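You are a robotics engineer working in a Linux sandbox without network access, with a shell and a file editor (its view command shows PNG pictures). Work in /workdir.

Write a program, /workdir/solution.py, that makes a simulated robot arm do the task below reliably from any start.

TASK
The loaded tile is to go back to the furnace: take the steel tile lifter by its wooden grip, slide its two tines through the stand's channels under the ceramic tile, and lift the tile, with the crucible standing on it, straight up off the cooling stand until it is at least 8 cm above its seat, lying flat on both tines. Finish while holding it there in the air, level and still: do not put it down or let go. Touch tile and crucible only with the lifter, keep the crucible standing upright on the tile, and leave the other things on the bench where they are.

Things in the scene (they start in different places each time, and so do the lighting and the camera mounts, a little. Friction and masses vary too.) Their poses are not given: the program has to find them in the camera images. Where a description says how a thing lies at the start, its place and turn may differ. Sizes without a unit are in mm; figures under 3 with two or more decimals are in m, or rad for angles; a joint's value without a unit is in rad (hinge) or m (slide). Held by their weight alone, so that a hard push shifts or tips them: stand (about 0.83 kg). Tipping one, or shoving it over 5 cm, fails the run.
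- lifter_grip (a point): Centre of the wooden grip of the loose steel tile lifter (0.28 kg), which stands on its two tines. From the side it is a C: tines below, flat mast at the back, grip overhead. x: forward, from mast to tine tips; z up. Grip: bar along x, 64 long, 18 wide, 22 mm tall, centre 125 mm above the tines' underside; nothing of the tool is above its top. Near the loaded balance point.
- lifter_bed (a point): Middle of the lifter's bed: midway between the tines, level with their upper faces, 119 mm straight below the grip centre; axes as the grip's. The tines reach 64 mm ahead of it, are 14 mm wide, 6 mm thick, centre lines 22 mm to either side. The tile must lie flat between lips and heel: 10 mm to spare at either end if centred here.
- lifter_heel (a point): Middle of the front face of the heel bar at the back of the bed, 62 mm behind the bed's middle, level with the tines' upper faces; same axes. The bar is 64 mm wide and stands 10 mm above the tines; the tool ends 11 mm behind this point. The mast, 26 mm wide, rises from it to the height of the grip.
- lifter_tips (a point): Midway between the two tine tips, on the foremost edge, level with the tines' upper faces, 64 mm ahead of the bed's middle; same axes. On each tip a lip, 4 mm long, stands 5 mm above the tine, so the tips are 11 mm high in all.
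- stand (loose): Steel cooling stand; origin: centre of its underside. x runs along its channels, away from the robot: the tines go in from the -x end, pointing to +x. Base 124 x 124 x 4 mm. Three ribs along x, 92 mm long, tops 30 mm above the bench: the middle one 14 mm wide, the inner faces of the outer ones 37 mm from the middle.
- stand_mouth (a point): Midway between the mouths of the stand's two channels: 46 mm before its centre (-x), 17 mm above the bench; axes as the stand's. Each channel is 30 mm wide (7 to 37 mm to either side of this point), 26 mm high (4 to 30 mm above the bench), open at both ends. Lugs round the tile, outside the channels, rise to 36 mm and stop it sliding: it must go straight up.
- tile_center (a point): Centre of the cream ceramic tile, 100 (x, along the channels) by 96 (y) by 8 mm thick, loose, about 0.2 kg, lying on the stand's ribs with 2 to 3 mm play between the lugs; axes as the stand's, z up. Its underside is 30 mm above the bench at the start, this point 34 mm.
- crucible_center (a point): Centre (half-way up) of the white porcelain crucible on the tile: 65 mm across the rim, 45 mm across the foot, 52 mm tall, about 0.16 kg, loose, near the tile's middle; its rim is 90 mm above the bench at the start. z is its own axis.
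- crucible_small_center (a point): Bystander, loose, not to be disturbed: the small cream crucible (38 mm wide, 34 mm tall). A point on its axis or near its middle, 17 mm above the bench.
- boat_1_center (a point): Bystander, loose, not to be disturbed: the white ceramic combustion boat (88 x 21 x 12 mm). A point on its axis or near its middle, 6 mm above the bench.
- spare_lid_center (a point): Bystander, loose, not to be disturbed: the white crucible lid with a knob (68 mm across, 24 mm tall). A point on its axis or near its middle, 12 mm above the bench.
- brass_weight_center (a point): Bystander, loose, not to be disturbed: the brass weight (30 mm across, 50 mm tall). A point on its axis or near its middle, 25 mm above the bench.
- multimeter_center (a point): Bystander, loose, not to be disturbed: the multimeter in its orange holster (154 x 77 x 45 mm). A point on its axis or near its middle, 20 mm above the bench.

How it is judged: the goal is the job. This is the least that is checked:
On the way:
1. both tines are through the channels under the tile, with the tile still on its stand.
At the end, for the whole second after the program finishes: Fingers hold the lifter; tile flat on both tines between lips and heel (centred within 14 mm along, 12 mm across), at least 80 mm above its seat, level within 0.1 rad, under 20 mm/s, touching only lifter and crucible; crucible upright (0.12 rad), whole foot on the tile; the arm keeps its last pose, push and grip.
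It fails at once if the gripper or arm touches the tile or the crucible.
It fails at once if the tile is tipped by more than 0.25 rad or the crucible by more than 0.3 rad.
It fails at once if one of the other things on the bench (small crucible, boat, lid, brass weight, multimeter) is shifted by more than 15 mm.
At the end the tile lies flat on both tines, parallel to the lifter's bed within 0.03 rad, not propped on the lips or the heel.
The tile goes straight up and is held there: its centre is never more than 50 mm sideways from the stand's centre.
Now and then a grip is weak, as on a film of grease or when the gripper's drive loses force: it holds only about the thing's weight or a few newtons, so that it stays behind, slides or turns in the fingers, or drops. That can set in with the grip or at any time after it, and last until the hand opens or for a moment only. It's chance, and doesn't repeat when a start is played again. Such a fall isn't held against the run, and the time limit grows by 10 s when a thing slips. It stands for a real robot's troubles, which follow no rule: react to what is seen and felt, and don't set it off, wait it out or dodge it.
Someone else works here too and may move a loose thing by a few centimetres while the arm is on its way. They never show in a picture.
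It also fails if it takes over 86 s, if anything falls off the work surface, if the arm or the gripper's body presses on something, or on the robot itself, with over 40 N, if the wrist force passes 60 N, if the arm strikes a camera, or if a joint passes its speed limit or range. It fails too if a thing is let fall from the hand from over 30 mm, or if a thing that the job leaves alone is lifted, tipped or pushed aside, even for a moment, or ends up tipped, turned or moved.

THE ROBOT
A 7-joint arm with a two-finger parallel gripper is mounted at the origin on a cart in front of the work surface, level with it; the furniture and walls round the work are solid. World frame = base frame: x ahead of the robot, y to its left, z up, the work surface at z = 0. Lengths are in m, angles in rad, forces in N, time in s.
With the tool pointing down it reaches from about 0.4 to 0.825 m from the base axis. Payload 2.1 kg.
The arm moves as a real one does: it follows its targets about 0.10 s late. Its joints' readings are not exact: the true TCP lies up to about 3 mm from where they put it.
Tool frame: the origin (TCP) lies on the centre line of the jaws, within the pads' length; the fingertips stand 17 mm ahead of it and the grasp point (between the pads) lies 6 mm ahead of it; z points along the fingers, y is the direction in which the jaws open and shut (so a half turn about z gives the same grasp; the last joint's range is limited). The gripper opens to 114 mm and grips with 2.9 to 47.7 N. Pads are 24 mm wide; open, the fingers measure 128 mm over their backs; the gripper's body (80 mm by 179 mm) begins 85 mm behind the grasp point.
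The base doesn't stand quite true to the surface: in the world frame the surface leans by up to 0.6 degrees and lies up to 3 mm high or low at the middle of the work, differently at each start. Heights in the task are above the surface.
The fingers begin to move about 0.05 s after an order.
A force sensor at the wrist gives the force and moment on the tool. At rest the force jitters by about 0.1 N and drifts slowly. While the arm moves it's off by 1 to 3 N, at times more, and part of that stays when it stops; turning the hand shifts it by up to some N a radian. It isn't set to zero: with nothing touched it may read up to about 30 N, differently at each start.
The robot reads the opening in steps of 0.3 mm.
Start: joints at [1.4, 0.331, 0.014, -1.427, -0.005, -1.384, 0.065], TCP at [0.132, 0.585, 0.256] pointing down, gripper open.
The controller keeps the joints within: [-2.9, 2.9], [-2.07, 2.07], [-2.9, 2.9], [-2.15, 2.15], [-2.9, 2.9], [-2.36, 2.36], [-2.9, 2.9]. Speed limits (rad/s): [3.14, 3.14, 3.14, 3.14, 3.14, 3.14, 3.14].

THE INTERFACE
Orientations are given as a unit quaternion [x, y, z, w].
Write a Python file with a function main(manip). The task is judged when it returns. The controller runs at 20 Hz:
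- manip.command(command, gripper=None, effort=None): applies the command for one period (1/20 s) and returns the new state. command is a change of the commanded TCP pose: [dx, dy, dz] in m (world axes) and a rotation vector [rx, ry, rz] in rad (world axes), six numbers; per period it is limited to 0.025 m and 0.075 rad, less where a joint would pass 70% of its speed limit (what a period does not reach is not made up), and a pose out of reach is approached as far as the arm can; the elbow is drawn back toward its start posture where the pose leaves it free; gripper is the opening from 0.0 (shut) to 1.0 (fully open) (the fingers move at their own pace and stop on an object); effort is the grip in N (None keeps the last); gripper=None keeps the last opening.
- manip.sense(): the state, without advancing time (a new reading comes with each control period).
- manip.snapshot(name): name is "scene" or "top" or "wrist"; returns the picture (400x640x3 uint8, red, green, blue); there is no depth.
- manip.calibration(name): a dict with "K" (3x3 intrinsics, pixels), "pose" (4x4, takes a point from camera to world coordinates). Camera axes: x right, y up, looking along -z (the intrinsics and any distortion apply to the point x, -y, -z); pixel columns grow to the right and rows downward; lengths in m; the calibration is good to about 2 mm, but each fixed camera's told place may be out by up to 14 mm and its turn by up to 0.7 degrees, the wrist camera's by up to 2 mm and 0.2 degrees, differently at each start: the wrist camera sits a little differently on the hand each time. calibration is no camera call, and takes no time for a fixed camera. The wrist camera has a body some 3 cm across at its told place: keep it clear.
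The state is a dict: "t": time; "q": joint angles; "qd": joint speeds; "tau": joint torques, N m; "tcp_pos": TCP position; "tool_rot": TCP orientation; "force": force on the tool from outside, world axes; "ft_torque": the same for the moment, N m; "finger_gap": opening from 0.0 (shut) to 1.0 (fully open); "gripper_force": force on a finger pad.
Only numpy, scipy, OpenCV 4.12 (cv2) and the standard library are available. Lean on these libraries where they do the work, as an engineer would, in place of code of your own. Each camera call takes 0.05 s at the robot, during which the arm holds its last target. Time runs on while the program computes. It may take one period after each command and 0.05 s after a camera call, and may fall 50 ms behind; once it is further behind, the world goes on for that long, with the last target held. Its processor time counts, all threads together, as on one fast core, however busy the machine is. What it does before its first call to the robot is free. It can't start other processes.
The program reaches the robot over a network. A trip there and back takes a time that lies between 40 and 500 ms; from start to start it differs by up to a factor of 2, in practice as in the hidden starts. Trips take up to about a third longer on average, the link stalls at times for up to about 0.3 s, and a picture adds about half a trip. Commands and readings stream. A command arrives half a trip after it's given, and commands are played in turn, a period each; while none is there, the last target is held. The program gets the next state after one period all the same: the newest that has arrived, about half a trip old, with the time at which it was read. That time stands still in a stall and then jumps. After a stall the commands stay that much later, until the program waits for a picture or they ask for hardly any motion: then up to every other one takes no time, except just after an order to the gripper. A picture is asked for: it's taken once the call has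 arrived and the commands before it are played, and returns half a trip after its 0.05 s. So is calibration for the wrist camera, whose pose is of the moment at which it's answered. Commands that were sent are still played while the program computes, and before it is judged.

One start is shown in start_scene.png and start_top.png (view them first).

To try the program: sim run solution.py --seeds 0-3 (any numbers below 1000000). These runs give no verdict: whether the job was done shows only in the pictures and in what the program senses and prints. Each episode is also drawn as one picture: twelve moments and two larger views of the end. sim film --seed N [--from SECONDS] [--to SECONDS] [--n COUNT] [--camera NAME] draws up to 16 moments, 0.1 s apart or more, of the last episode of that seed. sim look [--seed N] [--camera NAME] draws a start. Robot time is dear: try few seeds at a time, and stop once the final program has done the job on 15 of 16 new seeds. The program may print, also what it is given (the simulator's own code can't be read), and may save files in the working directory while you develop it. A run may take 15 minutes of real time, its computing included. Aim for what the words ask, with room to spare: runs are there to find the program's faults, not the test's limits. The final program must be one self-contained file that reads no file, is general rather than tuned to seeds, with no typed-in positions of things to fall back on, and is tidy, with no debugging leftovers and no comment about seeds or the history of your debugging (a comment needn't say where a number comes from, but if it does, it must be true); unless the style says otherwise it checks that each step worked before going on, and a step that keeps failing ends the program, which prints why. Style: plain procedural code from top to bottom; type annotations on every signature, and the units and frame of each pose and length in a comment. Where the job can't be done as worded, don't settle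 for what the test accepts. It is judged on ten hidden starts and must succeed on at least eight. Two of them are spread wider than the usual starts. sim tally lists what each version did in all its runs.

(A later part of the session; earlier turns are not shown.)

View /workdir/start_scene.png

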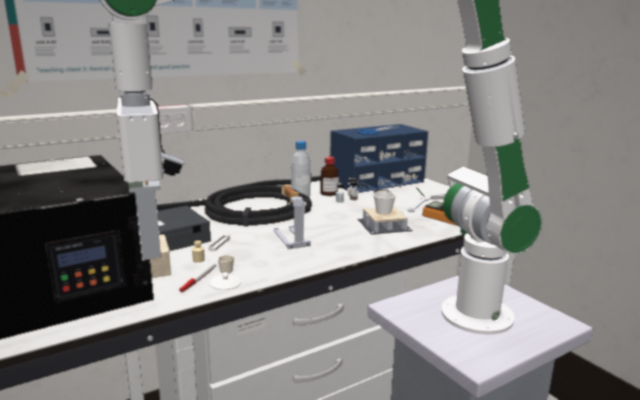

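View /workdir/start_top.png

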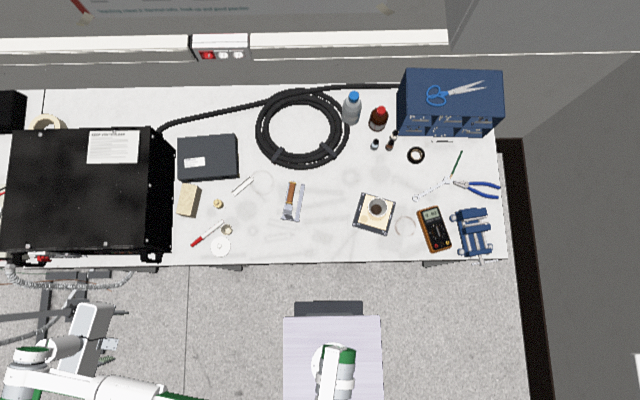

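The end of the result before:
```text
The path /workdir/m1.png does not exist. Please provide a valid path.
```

```bash
cd /workdir; python3 -c "
import pickle,glob,cv2,numpy as np
L=pickle.load(open(glob.glob('d/p1*')[0],'rb'))
def c(i,x,y,w=200,h=230): return cv2.resize(np.clip(L[i][1][y:y+h,x:x+w,::-1]*1.5,0,255).astype('uint8'),None,fx=3.5,fy=3.5,interpolation=cv2.INTER_CUBIC)
cv2.imwrite('m.png',np.vstack([np.hstack([c(7,30,60),c(5,300,55)]),np.hstack([c(7,215,0),c(5,440,0)])]))
def bp(i,u,v,z):
    K,P=L[i][2]['K'],L[i][2]['pose']; d=P[:3,:3]@np.array([(u-K[0,2])/K[0,0],-(v-K[1,2])/K[0,0],-1]); return (P[:3,3]+d*(z-P[2,3])/d[2]).round(3)
print('edge',bp(8,320,241,0),bp(3,320,275,0)); print('furn',bp(0,160,255,0.22),bp(0,172,250,0.0))
im=L[3][1]
for n,(u,v) in dict(bench=(330,200),wood=(268,160),tile=(350,125),base=(337,110),tine=(296,140),mm=(540,182),brass=(55,168),brick=(10,150),cr=(135,215)).items(): print(n,im[v,u],cv2.cvtColor(im[v:v+1,u:u+1],cv2.COLOR_RGB2HSV))
"
```

View /workdir/m.png

```text
edge [0.324 0.008 0.   ] [0.321 0.007 0.   ]
furn [0.319 0.478 0.22 ] [0.344 0.523 0.   ]
bench [149 143 137] [[[ 15  21 149]]]
wood [118  76  50] [[[ 11 147 118]]]
tile [151 136 114] [[[ 18  62 151]]]
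base [68 68 70] [[[120   7  70]]]
tine [112 112 114] [[[120   4 114]]]
mm [129  78  36] [[[ 14 184 129]]]
brass [121 106  76] [[[ 20  95 121]]]
brick [62 55 44] [[[18 74 62]]]
cr [146 133 114] [[[ 18  56 146]]]
```

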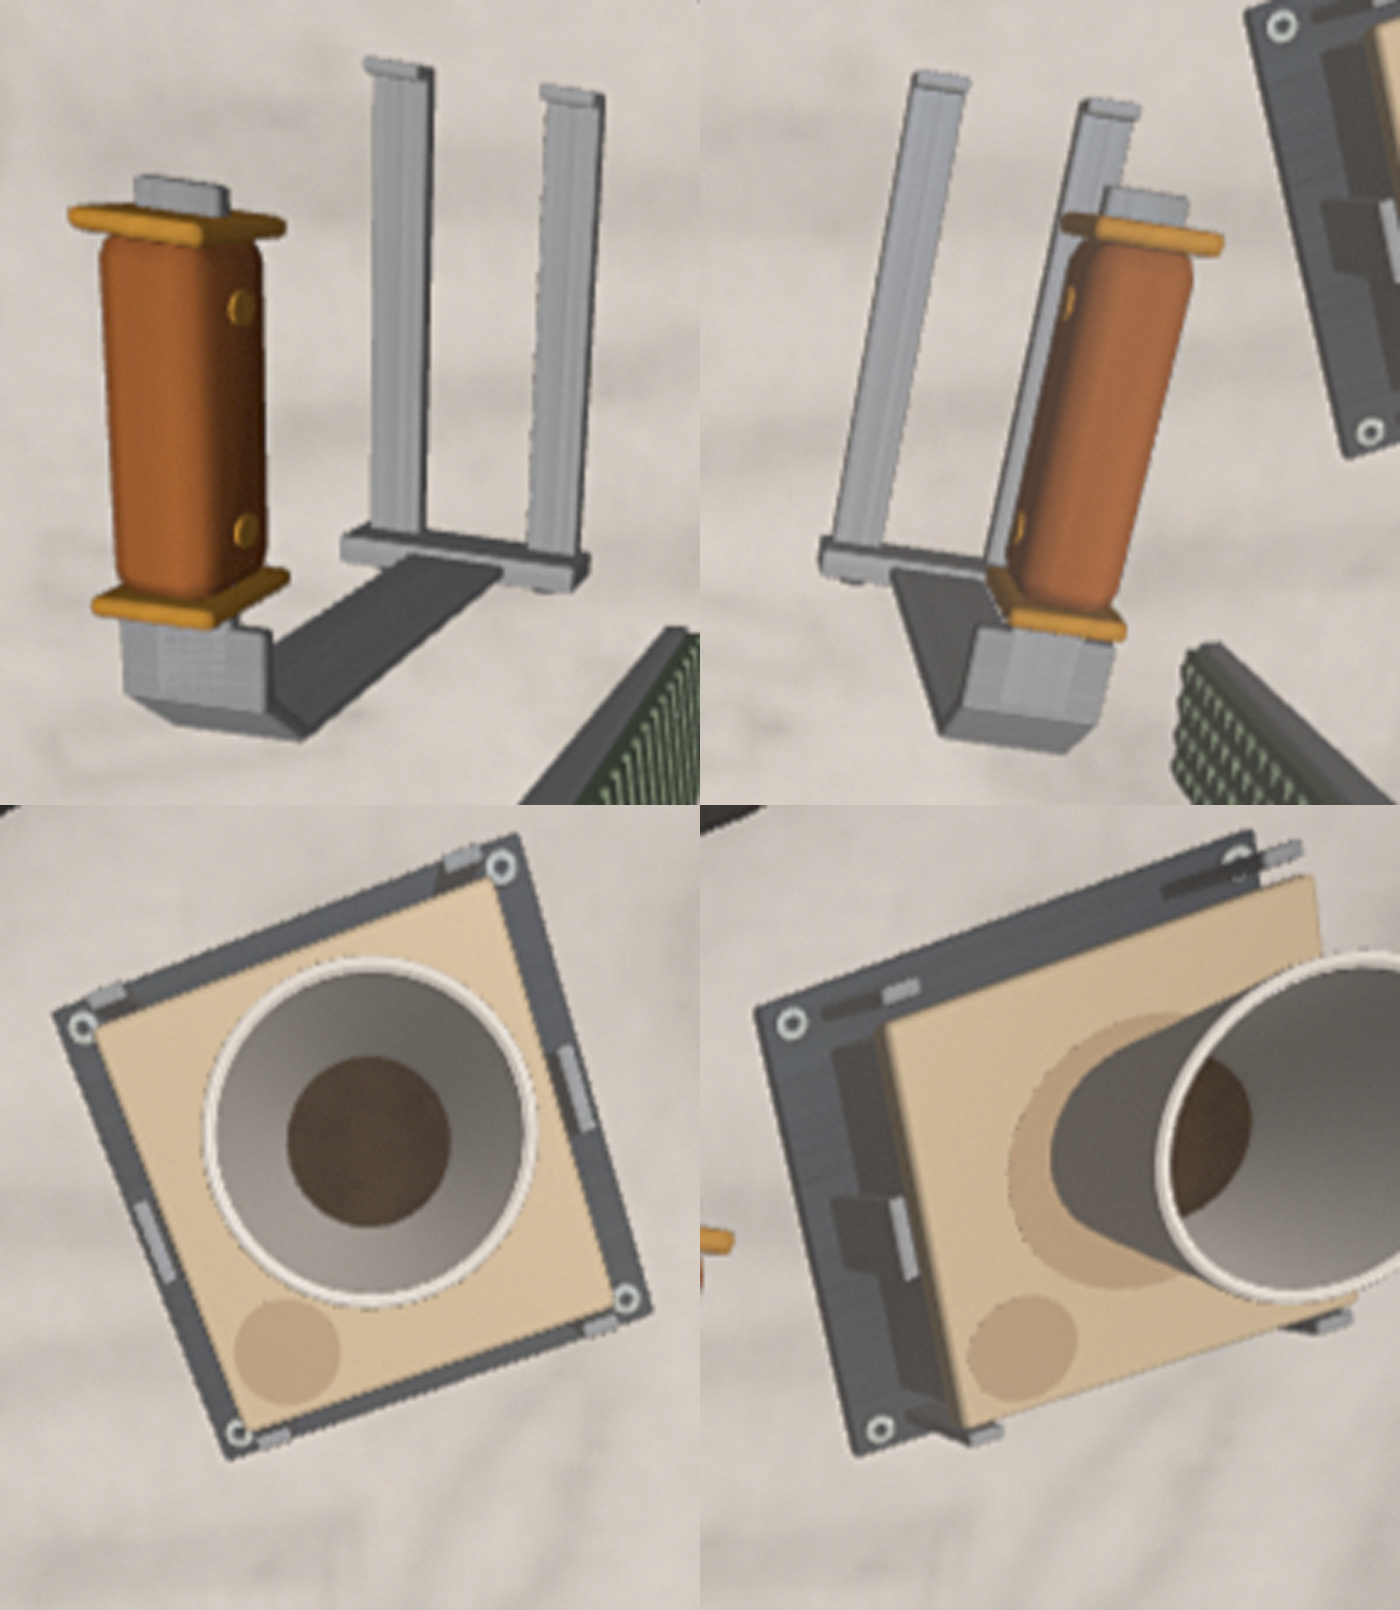

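```bash
cd /workdir; cat > tri.py <<'E'
import pickle,glob,cv2,numpy as np
np.set_printoptions(precision=1,suppress=True)
L=pickle.load(open(glob.glob('d/p1*')[0],'rb'))
def ray(i,u,v):
    K,P=L[i][2]['K'],L[i][2]['pose']; d=P[:3,:3]@np.array([(u-K[0,2])/K[0,0],-(v-K[1,2])/K[0,0],-1]); return P[:3,3],d/np.linalg.norm(d)
def tri(a,b):
    rs=[ray(7,30+(a[0]+.5)/3.5-.5,60+(a[1]+.5)/3.5-.5),ray(5,300+(b[0]-700+.5)/3.5-.5,55+(b[1]+.5)/3.5-.5)]
    A=sum(np.eye(3)-np.outer(d,d) for o,d in rs); B=sum((np.eye(3)-np.outer(d,d))@o for o,d in rs); return np.linalg.solve(A,B)*1000
P=dict(tipL=((364,57),(917,70)),tipR=((596,92),(1141,106)),heelLb=((341,560),(820,574)),heelLf=((342,538),(823,550)),
colFL=((70,205),(1098,220)),colFR=((203,222),(1224,238)),colBL=((93,613),(1010,625)),colBR=((216,627),(1124,641)),
armFL=((121,622),(979,627)),armBL=((125,693),(964,706)),armBR=((266,711),(1098,724)),mastL=((178,727),(942,737)),mastR=((303,741),(1066,754)),nutL=((137,174),(1108,185)),nutR=((222,186),(1189,198)),mastfootL=((408,556),(893,568)))
X={k:tri(*v) for k,v in P.items()}
tip=(X['tipL']+X['tipR'])/2; f=tip-(X['mastL']+X['mastR'])/2; f[2]=0; f/=np.linalg.norm(f); R=np.array([f,[-f[1],f[0],0],[0,0,1]])
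print(tip)
for k,v in X.items(): print(k,R@(v-tip)+[64,0,11])
E
python3 tri.py
```

```text
[600.3  63.2  10.2]
tipL [64.  28.9 11.4]
tipR [ 64.  -28.9  10.6]
heelLb [-69.4  32.1  17.2]
heelLf [-62.9  32.3  16.3]
colFL [ 35.6  10.4 138.3]
colFR [ 35.9 -10.  138. ]
colBL [-33.2  10.3 139.1]
colBR [-33.3 -10.  138.3]
armFL [-38.7  12.9 128.9]
armBL [-53.6  12.8 129.2]
armBR [-53.7 -12.6 128.8]
mastL [-67.1  12.4 115.8]
mastR [-66.4 -12.4 116.5]
nutL [ 40.9   7.1 127.6]
nutR [ 41.   -6.6 127.5]
mastfootL [-64.2  12.8  19.5]
```

```bash
cd /workdir; cat > solution.py <<'E'
"""Take the tile lifter, slide it under the loaded tile and lift the tile off its stand.

Lengths are in m, angles in rad, forces in N and times in s unless a comment says otherwise.
A pose is a 4x4 matrix taking points from a thing's own frame to the world frame, or to the
frame named in its comment. The frames are:
  world   the robot's base; z up, the bench near z = 0
  tool    origin at the TCP; z along the fingers, the jaws open along y
  lifter  origin on the tines' underside below the grip centre; x toward the tips, z up
  stand   origin at the centre of its underside; x along the channels, z up
  tile    origin at the centre of its underside; axes as the stand's

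Everything is located with the wrist camera, by fitting the outline of a box model to the
edges in the picture. What has been measured so far is kept in the dict `known`:
  camera   the wrist camera's pose in the tool frame      K      its intrinsics, pixels
  stand    the stand's pose                               tile   the tile's pose on its seat
  lifter   the lifter's pose where it last stood          held   its pose in the tool frame
  phase    "free", "carry", "insert" or "lift": what the hand is doing with the lifter
"""
from typing import Any

import cv2
import numpy as np
from scipy.optimize import least_squares
from scipy.spatial.transform import Rotation

# Box models, one row per box: x from, x to, y from, y to, z from, z to; written in mm, kept in m.
LIFTER = np.array([                 # lifter frame
    [-62, 60, 15, 29, 0, 6],        # tines
    [-62, 60, -29, -15, 0, 6],
    [60, 64, 15, 29, 0, 11],        # tips with their lips
    [60, 64, -29, -15, 0, 11],
    [-70, -62, -32, 32, 4, 16],     # heel
    [-68, -62, -13, 13, 16, 115],   # mast
    [-54, -38, -13, 13, 122, 129],  # bracket from mast to grip
    [-32, 32, -9, 9, 117, 133],     # grip, without its rounded top and bottom
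    [-36, -32, -11, 11, 112, 138],  # collars
    [32, 36, -11, 11, 112, 138],
    [36, 41, -7, 7, 122, 128],      # end of the tang
]).reshape(-1, 3, 2) / 1000
BASE = np.array([[-62, 62, -62, 62, 0, 4]]).reshape(-1, 3, 2) / 1000       # stand frame
TILE_TOP = np.array([[-50, 50, -48, 48, 8, 8]]).reshape(-1, 3, 2) / 1000   # tile frame
LOAD = np.array([                   # tile frame: the room taken by tile and crucible
    [-49, 49, -47, 47, 0, 7],
    [-34, 34, -24, 24, 30, 61],
    [-24, 24, -34, 34, 30, 61],
]).reshape(-1, 3, 2) / 1000

SEAT_Z = 0.030      # m, stand frame: the tile's underside at rest
BED_Z = 0.006       # m, lifter frame: the tines' upper faces
GRIP_Z = 0.125      # m, lifter frame: the grip centre
TIP_X = 0.064       # m, lifter frame: the tine tips
GRASP_X = -0.006    # m, lifter frame: where the pads take the grip
GRASP_Z = 0.126     # m, lifter frame: the TCP then; the fingertips reach past the grip
CHANNEL_Z = 0.012   # m, stand frame: tines' underside with the tips midway up the channels
CARRY_Z = 0.060     # m above the bench: tines' underside clear of the tallest bystander
ENTRY_X = -0.128    # m, stand frame: the lifter with its tips 14 mm short of the tile
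KEEP_OUT = 0.128    # m from the stand's centre: the lifter clears the crucible at any turn
LIFT = 0.097        # m, the tile above its seat at the end
SURVEY_TCP = (0.52, 0.0, 0.36)  # m, world: from here the camera sees all the bench in reach

OPENING = 0.114     # m between the open pads
GRIP_WIDTH = 0.018  # m
FIRM = 38.0         # N, grip for carrying
LIGHT = 8.0         # N, grip that lets the lifter yield as it is set down
BUMP = 12.0         # N, change of wrist force that counts as a collision
PERIOD = 0.05       # s
ATTEMPTS = 4
GOOD_FIT = 0.6      # share of a model's outline that must lie on edges in the picture
DIRECTIONS = 8      # edge directions told apart in the coarse search


# ---------------------------------------------------------------- poses

def pose_at(x: float = 0.0, y: float = 0.0, z: float = 0.0, yaw: float = 0.0) -> np.ndarray:
    """Level pose at x, y, z (m), turned by yaw (rad), in whatever frame it is applied to."""
    return pose_from(np.array([x, y, z, 0.0, 0.0, yaw]))


def pose_from(twist: np.ndarray) -> np.ndarray:
    """Pose from a shift (m) and a rotation vector (rad), both in the parent frame."""
    pose = np.eye(4)
    pose[:3, :3] = Rotation.from_rotvec(twist[3:]).as_matrix()
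    pose[:3, 3] = twist[:3]
    return pose


def offset(frame: np.ndarray, pose: np.ndarray) -> np.ndarray:
    """Shift (m) and rotation vector (rad) of `pose` in `frame`; both have the same parent."""
    local = np.linalg.inv(frame) @ pose
    return np.r_[local[:3, 3], Rotation.from_matrix(local[:3, :3]).as_rotvec()]


def yaw_of(pose: np.ndarray) -> float:
    """Heading (rad) of the pose's x axis in its parent frame."""
    return float(np.arctan2(pose[1, 0], pose[0, 0]))


def levelled(pose: np.ndarray, z: float) -> np.ndarray:
    """The world pose without its tilt, at height z (m, world)."""
    return pose_at(pose[0, 3], pose[1, 3], z, yaw_of(pose))


def pointing_down(pose: np.ndarray) -> np.ndarray:
    """Tool pose (world) at a level world pose: same origin and x axis, fingers down."""
    return pose @ np.diag([1.0, -1.0, -1.0, 1.0])


def apply(pose: np.ndarray, points: np.ndarray) -> np.ndarray:
    """Points (m) taken from the pose's own frame to its parent frame."""
    return points @ pose[:3, :3].T + pose[:3, 3]


def tool_pose(state: dict) -> np.ndarray:
    """Tool pose (world) in a robot state."""
    return pose_from(np.r_[state["tcp_pos"], Rotation.from_quat(state["tool_rot"]).as_rotvec()])


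# ---------------------------------------------------------------- vision

def make_view(picture: np.ndarray, state: dict, known: dict) -> dict:
    """A wrist picture, balanced to the white bench, with its edge maps and poses (world)."""
    sample = picture[::4, ::4].reshape(-1, 3)
    brightness = sample.sum(axis=1)
    white = np.median(sample[brightness >= np.median(brightness)], axis=0)
    image = picture.astype(np.float32) * (160 / white).astype(np.float32)
    grey = cv2.cvtColor(image, cv2.COLOR_RGB2GRAY)
    dx, dy = cv2.Sobel(grey, cv2.CV_32F, 1, 0), cv2.Sobel(grey, cv2.CV_32F, 0, 1)
    edges = cv2.Canny(dx.astype(np.int16), dy.astype(np.int16), 25, 50, L2gradient=True) > 0
    normal = np.arctan2(dy[edges], dx[edges])
    distance = []   # pixels to the nearest edge, for each direction of the edge's normal
    for angle in np.arange(DIRECTIONS) * np.pi / DIRECTIONS:
        free = np.ones(grey.shape, np.uint8)
        free[edges] = np.abs(np.sin(normal - angle)) > 0.35
        distance.append(cv2.distanceTransform(free, cv2.DIST_L2, 3))
    tool, half_gap = tool_pose(state), state["finger_gap"] * OPENING / 2
    fingers = np.array([[[-0.014, 0.014], side, [-0.1, 0.018]] for side in   # m, tool frame
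                        ([half_gap, half_gap + 0.012], [-half_gap - 0.012, -half_gap])])
    return {"image": image, "distance": np.array(distance), "K": known["K"], "state": state,
            "tool": tool, "camera": tool @ known["camera"], "fingers": (fingers, tool)}


def project(view: dict, points: np.ndarray) -> np.ndarray:
    """Pixels (column, row) of points (m, world)."""
    local = apply(np.linalg.inv(view["camera"]), points) * [1, -1, -1]
    return (local / local[..., 2:]) @ view["K"][:2].T


def back_project(view: dict, pixels: np.ndarray, z: float) -> np.ndarray:
    """Points (m, world) at height z (m, world) that are seen at the pixels."""
    rays = np.c_[pixels, np.ones(len(pixels))] @ np.linalg.inv(view["K"]).T * [1, -1, -1]
    rays, eye = rays @ view["camera"][:3, :3].T, view["camera"][:3, 3]
    return eye + rays * (z - eye[2]) / rays[:, 2:]


def in_picture(view: dict, pixels: np.ndarray) -> np.ndarray:
    """Which pixels lie inside the picture and above the gripper's body at its lower edge."""
    rows, columns = view["image"].shape[:2]
    return np.all((pixels > 4) & (pixels < [columns - 5, rows - 20]), axis=-1)


def hidden(view: dict, points: np.ndarray, boxes: np.ndarray, pose: np.ndarray) -> np.ndarray:
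    """Which points (m, world) lie behind the boxes (m, own frame) standing at pose (world)."""
    inverse = np.linalg.inv(pose)
    start = apply(inverse, points)
    ray = apply(inverse, view["camera"][:3, 3]) - start + 1e-12
    crossing = (boxes[None] - start[:, None, :, None]) / ray[:, None, :, None]
    enter, leave = crossing.min(axis=3).max(axis=2), crossing.max(axis=3).min(axis=2)
    return np.any(leave > np.maximum(enter, 0) + 1e-3, axis=1)


def outline(view: dict, boxes: np.ndarray, pose: np.ndarray,
            blockers: list) -> tuple[np.ndarray, np.ndarray]:
    """Unhidden silhouette of a model at pose (world): points (m, own frame) and their normals
    in the picture. Blockers are the (boxes, world pose) of other things in the way."""
    eye = apply(np.linalg.inv(pose), view["camera"][:3, 3])
    points, tangents = [], []
    for box in boxes:
        facing = np.c_[eye < box[:, 0], eye > box[:, 1]]
        for a, b, c in ((0, 1, 2), (1, 2, 0), (2, 0, 1)):
            count = int((box[a, 1] - box[a, 0]) / 0.003)
            for i, j in ((0, 0), (0, 1), (1, 0), (1, 1)):
                if count > 1 and facing[b, i] != facing[c, j]:
                    edge = np.empty((count, 3))
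                    edge[:, a] = np.linspace(box[a, 0] + 0.002, box[a, 1] - 0.002, count)
                    edge[:, b], edge[:, c] = box[b, i], box[c, j]
                    points.append(edge)
                    tangents.append(np.tile(np.eye(3)[a], (count, 1)))
    points, tangents = np.vstack(points), np.vstack(tangents)
    world = apply(pose, points)
    along = project(view, apply(pose, points + 0.003 * tangents)) - project(view, world)
    length = np.linalg.norm(along, axis=1)
    keep = length > 0.8
    for other in [(boxes, pose), view["fingers"], *blockers]:
        keep &= ~hidden(view, world, *other)
    return points[keep], along[keep, ::-1] * [-1, 1] / length[keep, None]


def nearest_edges(view: dict, pixels: np.ndarray, normals: np.ndarray,
                  reach: float) -> tuple[np.ndarray, np.ndarray]:
    """Signed distance (pixels) along each normal to a strong edge within reach (pixels),
    and whether there is one."""
    steps = np.arange(-reach - 1.5, reach + 1.6, 0.5)
    grid = (pixels[:, None] + steps[:, None] * normals[:, None]).astype(np.float32)
    profile = cv2.remap(view["image"], grid, None, cv2.INTER_LINEAR)
    slope = np.linalg.norm(profile[:, 4:] - profile[:, :-4], axis=2)
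    before, middle, after, steps = slope[:, :-2], slope[:, 1:-1], slope[:, 2:], steps[3:-3]
    peak = (middle >= before) & (middle > after) & (middle > 14)
    merit = peak * np.sqrt(middle) * np.exp(-0.5 * (steps / reach) ** 2)
    best = np.arange(len(pixels)), merit.argmax(axis=1)
    bend = np.minimum(before[best] - 2 * middle[best] + after[best], -1e-6)
    shift = np.clip(0.25 * (before[best] - after[best]) / bend, -0.25, 0.25)
    return steps[best[1]] + shift, peak[best]


def fit(view: dict, boxes: np.ndarray, guess: np.ndarray, spread: tuple,
        blockers: list) -> tuple[np.ndarray, float]:
    """Pose (world) of a model refined from a guess (world), and the share of its outline found.
    Spread is how far the guess may be out: x, y, z (m) and three turns (rad), own frame."""
    scaled, share = np.zeros(6), 0.0
    for reach in (5.0, 4.0, 3.0, 2.0, 2.0):
        pose = guess @ pose_from(scaled * spread)
        points, normals = outline(view, boxes, pose, blockers)
        pixels = project(view, apply(pose, points))
        seen = in_picture(view, pixels)
        if seen.sum() < 20:
            return guess, 0.0
        points, normals, pixels = points[seen], normals[seen], pixels[seen]
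        miss, found = nearest_edges(view, pixels, normals, reach)
        share = float(np.mean(found & (np.abs(miss) < 1.2)))
        weight = 0.7 * found / np.sqrt(1 + (2.5 * miss / reach) ** 2)
        edges = pixels + miss[:, None] * normals
        scaled = least_squares(misfit, scaled, method="lm", ftol=1e-3,
                               args=(view, guess, spread, points, edges,
                                     normals * weight[:, None])).x
    return guess @ pose_from(scaled * spread), share


def misfit(scaled: np.ndarray, view: dict, guess: np.ndarray, spread: tuple, points: np.ndarray,
           edges: np.ndarray, normals: np.ndarray) -> np.ndarray:
    """Residuals of `fit`: of the points (m, own frame) from their edges (pixels), and of the
    pose from the guess (world), as shares of the spread."""
    pixels = project(view, apply(guess @ pose_from(scaled * spread), points))
    return np.r_[np.sum((pixels - edges) * normals, axis=1), scaled]


def search(view: dict, boxes: np.ndarray, guess: np.ndarray, radius: float, turn: float,
           blockers: list) -> np.ndarray:
    """Pose (world) that best puts the outline on edges, on a grid of shifts up to radius (m)
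    and yaws up to turn (rad) about the guess (world)."""
    line = np.arange(-radius, radius + 1e-9, 0.004)
    shifts = np.stack(np.meshgrid(line, line, [0.0]), axis=-1).reshape(-1, 3)   # m, world
    best, best_score = guess, 0.0
    for yaw in np.arange(-turn, turn + 1e-9, 0.06):
        pose = guess @ pose_at(yaw=yaw)
        points, normals = (part[::2] for part in outline(view, boxes, pose, blockers))
        pixels = project(view, apply(pose, points) + shifts[:, None])
        seen = in_picture(view, pixels)
        index = np.rint(pixels * seen[..., None]).astype(int)
        direction = np.rint(np.arctan2(normals[:, 1], normals[:, 0]) / np.pi * DIRECTIONS)
        miss = view["distance"][direction.astype(int) % DIRECTIONS, index[..., 1], index[..., 0]]
        score = np.sum(seen * np.exp(-(miss / 3.5) ** 2), axis=1) / (seen.sum(axis=1) + 15)
        if score.max() > best_score:
            best, best_score = pose_at(*shifts[score.argmax()]) @ pose, score.max()
    return best


def patches(view: dict, low: tuple, high: tuple, z: float) -> list[tuple]:
    """Patches of a colour (HSV limits), taken to lie at height z (m, world): for each its
    centre x, y (m, world), the heading of its long side (rad), its length and its width (m)."""
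    hsv = cv2.cvtColor(cv2.convertScaleAbs(cv2.blur(view["image"], (3, 3))), cv2.COLOR_RGB2HSV)
    mask = cv2.morphologyEx(cv2.inRange(hsv, low, high), cv2.MORPH_OPEN, np.ones((3, 3)))
    result = []
    for contour in cv2.findContours(mask, cv2.RETR_EXTERNAL, cv2.CHAIN_APPROX_SIMPLE)[0]:
        flat = back_project(view, contour[:, 0], z)[:, :2].astype(np.float32)
        (x, y), (a, b), degrees = cv2.minAreaRect(flat)
        result.append((x, y, np.radians(degrees + 90 * (b > a)), max(a, b), min(a, b)))
    return result


def fit_stand(view: dict, guess: np.ndarray, radius: float, turn: float,
              blockers: list) -> tuple[np.ndarray, np.ndarray, float]:
    """Poses (world) of the stand and its tile, sought within radius (m) and turn (rad) of a
    guess for the stand (world), and the share of their outlines found."""
    seat = pose_at(z=SEAT_Z)
    both = np.vstack([BASE, TILE_TOP + np.array([0, 0, SEAT_Z])[:, None]])
    stand = search(view, both, guess, radius, turn, [*blockers, (LOAD, guess @ seat)])
    blockers = [*blockers, (LOAD, stand @ seat)]
    stand, _ = fit(view, both, stand, (0.01, 0.01, 0.001, 1e-4, 1e-4, 0.1), blockers)
    stand, base_share = fit(view, BASE, stand, (0.003, 0.003, 0.002, 1e-4, 1e-4, 0.02), blockers)
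    tile, tile_share = fit(view, TILE_TOP, stand @ seat, (0.003, 0.003, 0.001, 1e-4, 1e-4, 0.03),
                           blockers)
    return levelled(stand, stand[2, 3]), tile, (base_share + tile_share) / 2


def find_stand(view: dict, known: dict) -> None:
    """Find the stand anywhere in the picture by its cream tile; note it in `known`."""
    fits = []
    for x, y, heading, length, width in patches(view, (8, 22, 110), (35, 110, 255), SEAT_Z + 0.008):
        if 0.06 < width and length < 0.13:
            for yaw in (heading + np.pi / 2 * np.arange(4) + np.pi) % (2 * np.pi) - np.pi:
                if abs(yaw) < 0.9:     # the channels lead away from the robot
                    fits.append(fit_stand(view, pose_at(x, y, 0.0, yaw), 0.016, 0.06, []))
    if not fits or max(found[2] for found in fits) < GOOD_FIT:
        raise RuntimeError("the stand with its tile is not to be seen")
    known["stand"], known["tile"], _ = max(fits, key=lambda found: found[2])


def track_stand(view: dict, known: dict, blockers: list) -> None:
    """Measure stand and tile again, searching wider if they have been moved."""
    stand, tile, share = fit_stand(view, known["stand"], 0.0, 0.0, blockers)
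    if share < 0.8:
        wider = fit_stand(view, known["stand"], 0.06, 0.3, blockers)
        if wider[2] > share + 0.05:
            stand, tile, share = wider
    if share < GOOD_FIT:
        raise RuntimeError("lost sight of the stand")
    known["stand"], known["tile"] = stand, tile


def find_lifter(view: dict, known: dict) -> None:
    """Find the standing lifter, near its last place or by its wooden grip; note it in `known`."""
    guesses = [levelled(known["lifter"], known["lifter"][2, 3])] if "lifter" in known else []
    for x, y, heading, length, width in patches(view, (3, 100, 35), (15, 230, 255), GRIP_Z):
        if 0.045 < length < 0.095 and 0.008 < width < 0.04:
            guesses += [pose_at(x, y, 0.0, heading), pose_at(x, y, 0.0, heading + np.pi)]
    blockers, best, best_share = [(LOAD, known["tile"])], None, GOOD_FIT
    for guess in guesses:
        guess = search(view, LIFTER, guess, 0.012, 0.18, blockers)
        pose, share = fit(view, LIFTER, guess, (0.01, 0.01, 0.004, 0.005, 0.015, 0.1), blockers)
        if share > best_share:
            best, best_share = pose, share
    if best is None:
        raise RuntimeError("the lifter is not to be seen standing on its tines")
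    known["lifter"] = best


def fit_held(view: dict, held: np.ndarray, tile: np.ndarray) -> tuple[np.ndarray, float]:
    """The lifter's pose in the tool frame, refined from `held` (tool frame), and the share of
    its outline found; tile (world pose) may hide a part of it."""
    pose, share = fit(view, LIFTER, view["tool"] @ held,
                      (0.004, 0.002, 0.0015, 0.015, 0.03, 0.03), [(LOAD, tile)])
    return np.linalg.inv(view["tool"]) @ pose, share


# ---------------------------------------------------------------- arm and hand

def wait(manip: Any, seconds: float, gripper: float | None = None,
         effort: float | None = None) -> dict:
    """Hold the pose for a time (s), with an order to the gripper if one is given."""
    for _ in range(round(seconds / PERIOD)):
        manip.command([0.0] * 6, gripper, effort)
    return manip.sense()


def look(manip: Any, known: dict) -> dict:
    """A view from the wrist once the arm has come to rest."""
    for _ in range(4):
        wait(manip, 0.25)
        picture = manip.snapshot("wrist")
        state = manip.sense()
        if np.abs(state["qd"]).max() < 0.03:
            break
    return make_view(picture, state, known)


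def gripping(state: dict) -> bool:
    """Whether the fingers stand at the width of the grip."""
    return abs(state["finger_gap"] * OPENING - GRIP_WIDTH) < 0.005


def move(manip: Any, goals: list, speed: float, guarded: bool = False) -> None:
    """From rest, take the tool through the goal poses (world) at a mean speed (m/s).
    A guarded move is broken off when the lifter is lost or strikes something."""
    start = manip.sense()
    poses = [tool_pose(start), *goals]
    steps = np.array([np.r_[b[:3, 3] - a[:3, 3],
                            Rotation.from_matrix(b[:3, :3] @ a[:3, :3].T).as_rotvec()]
                      for a, b in zip(poses, poses[1:])])
    seconds = np.maximum(np.linalg.norm(steps[:, :3], axis=1) / speed,
                         np.linalg.norm(steps[:, 3:], axis=1) / 0.6) + 1e-6
    clock = np.r_[0, np.cumsum(seconds)]
    travel = np.vstack([np.zeros(6), np.cumsum(steps, axis=0)])
    phase = np.linspace(0, np.pi, int((clock[-1] + 0.3) / PERIOD) + 1)
    eased = clock[-1] * (1 - np.cos(phase)) / 2
    path = np.column_stack([np.interp(eased, clock, column) for column in travel.T])
    for step in np.diff(path, axis=0):
        state = manip.command(step.tolist())
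        if guarded and not gripping(state):
            raise RuntimeError("the lifter slipped out of the fingers")
        if guarded and np.linalg.norm(state["force"] - start["force"]) > BUMP:
            raise RuntimeError("the lifter struck something")


def move_lifter(manip: Any, known: dict, goals: list, speed: float, guarded: bool = True) -> None:
    """Take the held lifter through the goal poses (world) at a mean speed (m/s)."""
    move(manip, [goal @ np.linalg.inv(known["held"]) for goal in goals], speed, guarded)


def check_grip(view: dict, known: dict, tile: np.ndarray) -> np.ndarray:
    """The held lifter's pose (world), after checking that it sits in the fingers as it was
    taken; tile (world pose) may hide a part of it."""
    if not gripping(view["state"]):
        raise RuntimeError("the lifter slipped out of the fingers")
    if view["state"]["gripper_force"] < FIRM / 2:
        raise RuntimeError("the gripper lost its force")
    held, share = fit_held(view, known["held"], tile)
    slip = offset(known["held"], held)
    if share < GOOD_FIT or np.linalg.norm(slip[:3]) > 0.004 or np.linalg.norm(slip[3:]) > 0.03:
        raise RuntimeError("the lifter shifted in the fingers")
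    return view["tool"] @ held


def route(start: np.ndarray, end: np.ndarray, stand: np.ndarray) -> list[np.ndarray]:
    """Level lifter poses (world) at carrying height from above start to above end (world):
    a straight way, bowed out round the stand (world pose)."""
    a, b = (offset(stand, levelled(pose, stand[2, 3] + CARRY_Z)) for pose in (start, end))
    poses = []
    for point in np.linspace(a, b, 12):
        point[:2] *= max(1.0, KEEP_OUT / np.linalg.norm(point[:2]))
        poses.append(stand @ pose_from(point))
    return poses


# ---------------------------------------------------------------- steps of the job

def survey(manip: Any, known: dict) -> None:
    """Find stand and lifter from high above the bench."""
    here = tool_pose(manip.sense())
    goal = pointing_down(pose_at(*SURVEY_TCP))
    raised = pointing_down(levelled(here, SURVEY_TCP[2]))
    move(manip, [raised, goal], 0.3)
    view = look(manip, known)
    find_stand(view, known)
    find_lifter(view, known)


def grasp(manip: Any, known: dict) -> None:
    """Come down on the lifter, following it if it is moved, and close the fingers on its grip."""
    for height, tolerance in ((0.06, 0.015), (0.0, 0.003)):    # m above the grasp; m
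        for _ in range(4):
            aim = levelled(known["lifter"] @ pose_at(GRASP_X, 0, GRASP_Z),
                           known["lifter"][2, 3] + GRASP_Z + height)
            move(manip, [pointing_down(aim)], 0.2 if height else 0.1)
            view = look(manip, known)
            find_lifter(view, known)
            error = offset(known["lifter"] @ pose_at(GRASP_X, 0, GRASP_Z + height),
                           pointing_down(view["tool"]))
            if np.linalg.norm(error[:3]) < tolerance and abs(error[5]) < 10 * tolerance:
                break
        else:
            raise RuntimeError("could not line the fingers up with the grip")
    wait(manip, 0.9, 0.0, LIGHT)
    wait(manip, 0.2, 0.0, FIRM)
    view = look(manip, known)
    if not gripping(view["state"]):
        raise RuntimeError("the fingers did not close on the grip")
    known["held"], share = fit_held(view, np.linalg.inv(view["tool"]) @ known["lifter"],
                                    known["tile"])
    if share < GOOD_FIT:
        raise RuntimeError("the lifter moved as the fingers closed")


def under_tile(lifter: np.ndarray, known: dict) -> bool:
    """Whether the lifter at this pose (world) has its tips in the stand's channels."""
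    x, y = offset(known["stand"], lifter @ pose_at(TIP_X))[:2]   # m, stand frame
    return -0.056 < x < 0.09 and abs(y) < 0.03


def carry(manip: Any, known: dict) -> None:
    """Raise the lifter and bring it round the stand to a place above the channels' entry."""
    known["phase"] = "carry"
    lifter = known["lifter"]
    move_lifter(manip, known, [levelled(lifter, lifter[2, 3] + CARRY_Z)], 0.08)
    lifter = check_grip(look(manip, known), known, known["tile"])
    for _ in range(4):
        entry = known["stand"] @ pose_at(ENTRY_X, 0, CARRY_Z)
        move_lifter(manip, known, route(lifter, entry, known["stand"]), 0.12)
        view = look(manip, known)
        lifter = check_grip(view, known, known["tile"])
        track_stand(view, known, [(LIFTER, lifter)])
        error = offset(known["stand"] @ pose_at(ENTRY_X, 0, CARRY_Z), lifter)
        if np.linalg.norm(error[:2]) < 0.008 and abs(error[5]) < 0.06:
            return
    raise RuntimeError("could not bring the lifter before the channels")


def channel_pose(known: dict, x: float) -> np.ndarray:
    """Lifter pose (world) in line with the channels, its bed x (m) ahead of the tile's centre."""
    return known["stand"] @ pose_at(offset(known["stand"], known["tile"])[0] + x, 0, CHANNEL_Z)


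def insert(manip: Any, known: dict) -> None:
    """Slide the tines under the tile in stages, lining them up again at each stop."""
    known["phase"] = "insert"
    lifter = tool_pose(manip.sense()) @ known["held"]
    first = float(np.clip(offset(known["tile"], lifter)[0], ENTRY_X, 0.0))   # m, tile frame
    for x in [first] + [stop for stop in (-0.07, 0.0) if stop > first]:
        for _ in range(4):
            move_lifter(manip, known, [channel_pose(known, x)], 0.05)
            view = look(manip, known)
            lifter = check_grip(view, known, known["tile"])
            track_stand(view, known, [(LIFTER, lifter)])
            error = offset(channel_pose(known, x), lifter)
            if np.abs(error[:3]).max() < 0.003 and abs(error[5]) < 0.025:
                break
        else:
            raise RuntimeError("could not line the tines up with the channels")


def lift(manip: Any, known: dict) -> None:
    """Take the tile's weight, then raise it straight up, checking that it rides on the bed."""
    known["phase"] = "lift"
    start = tool_pose(manip.sense()) @ known["held"]
    for height, speed in ((0.004, 0.02), (LIFT, 0.06)):    # m above the seat; m/s
        goal = levelled(start, known["stand"][2, 3] + SEAT_Z - BED_Z + height)
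        move_lifter(manip, known, [goal], speed)
        view = look(manip, known)
        bed = view["tool"] @ known["held"] @ pose_at(z=BED_Z)
        lifter = check_grip(view, known, bed)
        tile, share = fit(view, TILE_TOP, bed, (0.005, 0.005, 0.003, 0.01, 0.01, 0.05),
                          [(LOAD, bed), (LIFTER, lifter)])
        error = offset(lifter @ pose_at(z=BED_Z), tile)
        if share < GOOD_FIT or np.abs(error[:3]).max() > 0.008:
            raise RuntimeError("the tile does not lie on the middle of the bed")
    raised = tile[2, 3] - known["tile"][2, 3]   # m
    if raised < 0.085:
        raise RuntimeError("the tile is not high enough")
    print(f"holding the tile {raised * 1000:.0f} mm above its seat")


def set_down(manip: Any, known: dict) -> None:
    """After a failed step: stand the lifter on its tines, if it is still held, and let go."""
    view = look(manip, known)
    if known["phase"] != "free" and gripping(view["state"]):
        lifter, bench = view["tool"] @ known["held"], known["stand"][2, 3]
        if known["phase"] == "carry":
            move_lifter(manip, known, route(lifter, known["lifter"], known["stand"]), 0.12, False)
            lifter, bench = known["lifter"], known["lifter"][2, 3]
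        else:
            move_lifter(manip, known, [levelled(lifter, bench + CHANNEL_Z + 0.005)], 0.05, False)
            bench += BASE[0, 2, 1] * under_tile(lifter, known)
        look(manip, known)
        wait(manip, 0.1, 0.0, LIGHT)
        known["lifter"] = levelled(lifter, bench)
        move_lifter(manip, known, [known["lifter"]], 0.05, False)
    known["phase"] = "free"
    wait(manip, 0.9, 1.0, FIRM)
    look(manip, known)


def main(manip: Any) -> None:
    """Do the job; after a failed step set the lifter down, look again and take it anew."""
    calibration = manip.calibration("wrist")
    known = {"K": np.array(calibration["K"]), "phase": "free",
             "camera": np.linalg.inv(tool_pose(manip.sense())) @ calibration["pose"]}
    for attempt in range(1, ATTEMPTS + 1):
        try:
            survey(manip, known)
            grasp(manip, known)
            if not under_tile(known["lifter"], known):
                carry(manip, known)
            insert(manip, known)
            lift(manip, known)
            return
        except RuntimeError as reason:
            print(f"attempt {attempt} failed: {reason}")
            set_down(manip, known)
    print(f"giving up after {ATTEMPTS} attempts")
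E
cat > off.py <<'E'
import pickle,glob,cv2,numpy as np,time,solution as S
np.set_printoptions(precision=1,suppress=True)
L=pickle.load(open(glob.glob('d/p1*')[0],'rb'))
def draw(im,v,boxes,pose,bl,col):
    p,n=S.outline(v,boxes,pose,bl)
    for q in S.project(v,S.apply(pose,p)): cv2.circle(im,tuple(np.rint((q+.5)*2-.5).astype(int)),1,col,-1)
out=[]
of=S.fit
def f(*a):
    r=of(*a); print('   fit',len(a[1]),S.offset(np.eye(4),r[0])*1000,round(r[1],2)); return r
S.fit=f
for c,im,cal,s in L[3:8]:
    k={'K':cal['K'],'camera':np.linalg.inv(S.tool_pose(s))@cal['pose']}
    t=time.process_time(); v=S.make_view(im,s,k); print('view',time.process_time()-t)
    S.find_stand(v,k); S.find_lifter(v,k); print(time.process_time()-t)
    o=cv2.resize(np.clip(v['image'][...,::-1],0,255).astype('uint8'),None,fx=2,fy=2)
    bl=[(S.LOAD,k['tile'])]
    draw(o,v,S.LIFTER,k['lifter'],bl,(0,255,0));draw(o,v,S.BASE,k['stand'],bl,(0,0,255));draw(o,v,S.TILE_TOP,k['tile'],bl,(255,0,0)); out.append(o)
cv2.imwrite('m.png',np.vstack([out[2],out[4]]))
E
OMP_NUM_THREADS=1 python3 off.py
```

View /workdir/m.png

```text
view 0.03380064799999999
   fit 2 [579.  -72.3  -0.8   0.   -0.  336. ] 0.98
   fit 1 [579.2 -72.3  -0.9   0.   -0.  335.7] 0.96
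   fit 1 [578.6 -72.6  28.3   0.   -0.  335.3] 1.0
   fit 11 [ 533.4   71.1   -3.9   16.5    7.5 2991.9] 0.75
   fit 11 [ 535.9   70.5   -0.1   -5.2    2.4 -151.6] 0.95
0.21295446700000004
view 0.03130408600000001
   fit 2 [582.1 -70.9   0.2  -0.   -0.  341.5] 0.93
   fit 1 [582.5 -70.4   2.1  -0.   -0.  339.3] 0.86
   fit 1 [581.8 -70.3  31.3   0.   -0.  340.4] 1.0
   fit 11 [ 540.6   72.3    1.5   12.3    5.1 2994.3] 0.63
   fit 11 [ 537.8   72.4   -0.3   -2.3    3.  -144.4] 0.9
0.208371721
view 0.02495503599999993
   fit 2 [582.1 -70.9   0.   -0.   -0.  342.3] 0.9
   fit 1 [582.4 -70.2   2.6  -0.   -0.  338.6] 0.85
   fit 1 [581.6 -70.   31.3  -0.   -0.  340.7] 0.94
   fit 11 [ 536.6   72.2   -2.5   16.1   -5.4 2990.4] 0.61
   fit 11 [ 537.9   72.3   -0.7    2.3    1.6 -147.6] 0.87
0.2089117359999999
view 0.024701277999999993
   fit 2 [580.5 -71.5  -0.2  -0.   -0.  335.9] 0.98
   fit 1 [580.9 -71.5   0.4  -0.   -0.  336.1] 0.96
   fit 1 [580.1 -71.4  28.9  -0.   -0.  336.5] 1.0
   fit 11 [ 534.7   73.2   -2.2   18.4    6.2 2992. ] 0.58
   fit 11 [ 536.4   72.4   -0.8   -4.     2.8 -151.2] 0.82
0.21083473100000005
view 0.02798621400000001
   fit 2 [580.3 -70.2  -0.7  -0.   -0.  338.6] 0.97
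   fit 1 [580.6 -70.2  -0.1  -0.   -0.  339.1] 0.98
   fit 1 [580.  -70.1  28.3  -0.   -0.  338.4] 1.0
   fit 11 [ 534.8   73.8   -0.9    9.8    7.3 2993.1] 0.58
   fit 11 [ 536.1   73.5   -0.8   -5.7    1.  -150.6] 0.82
0.21005261200000014
```

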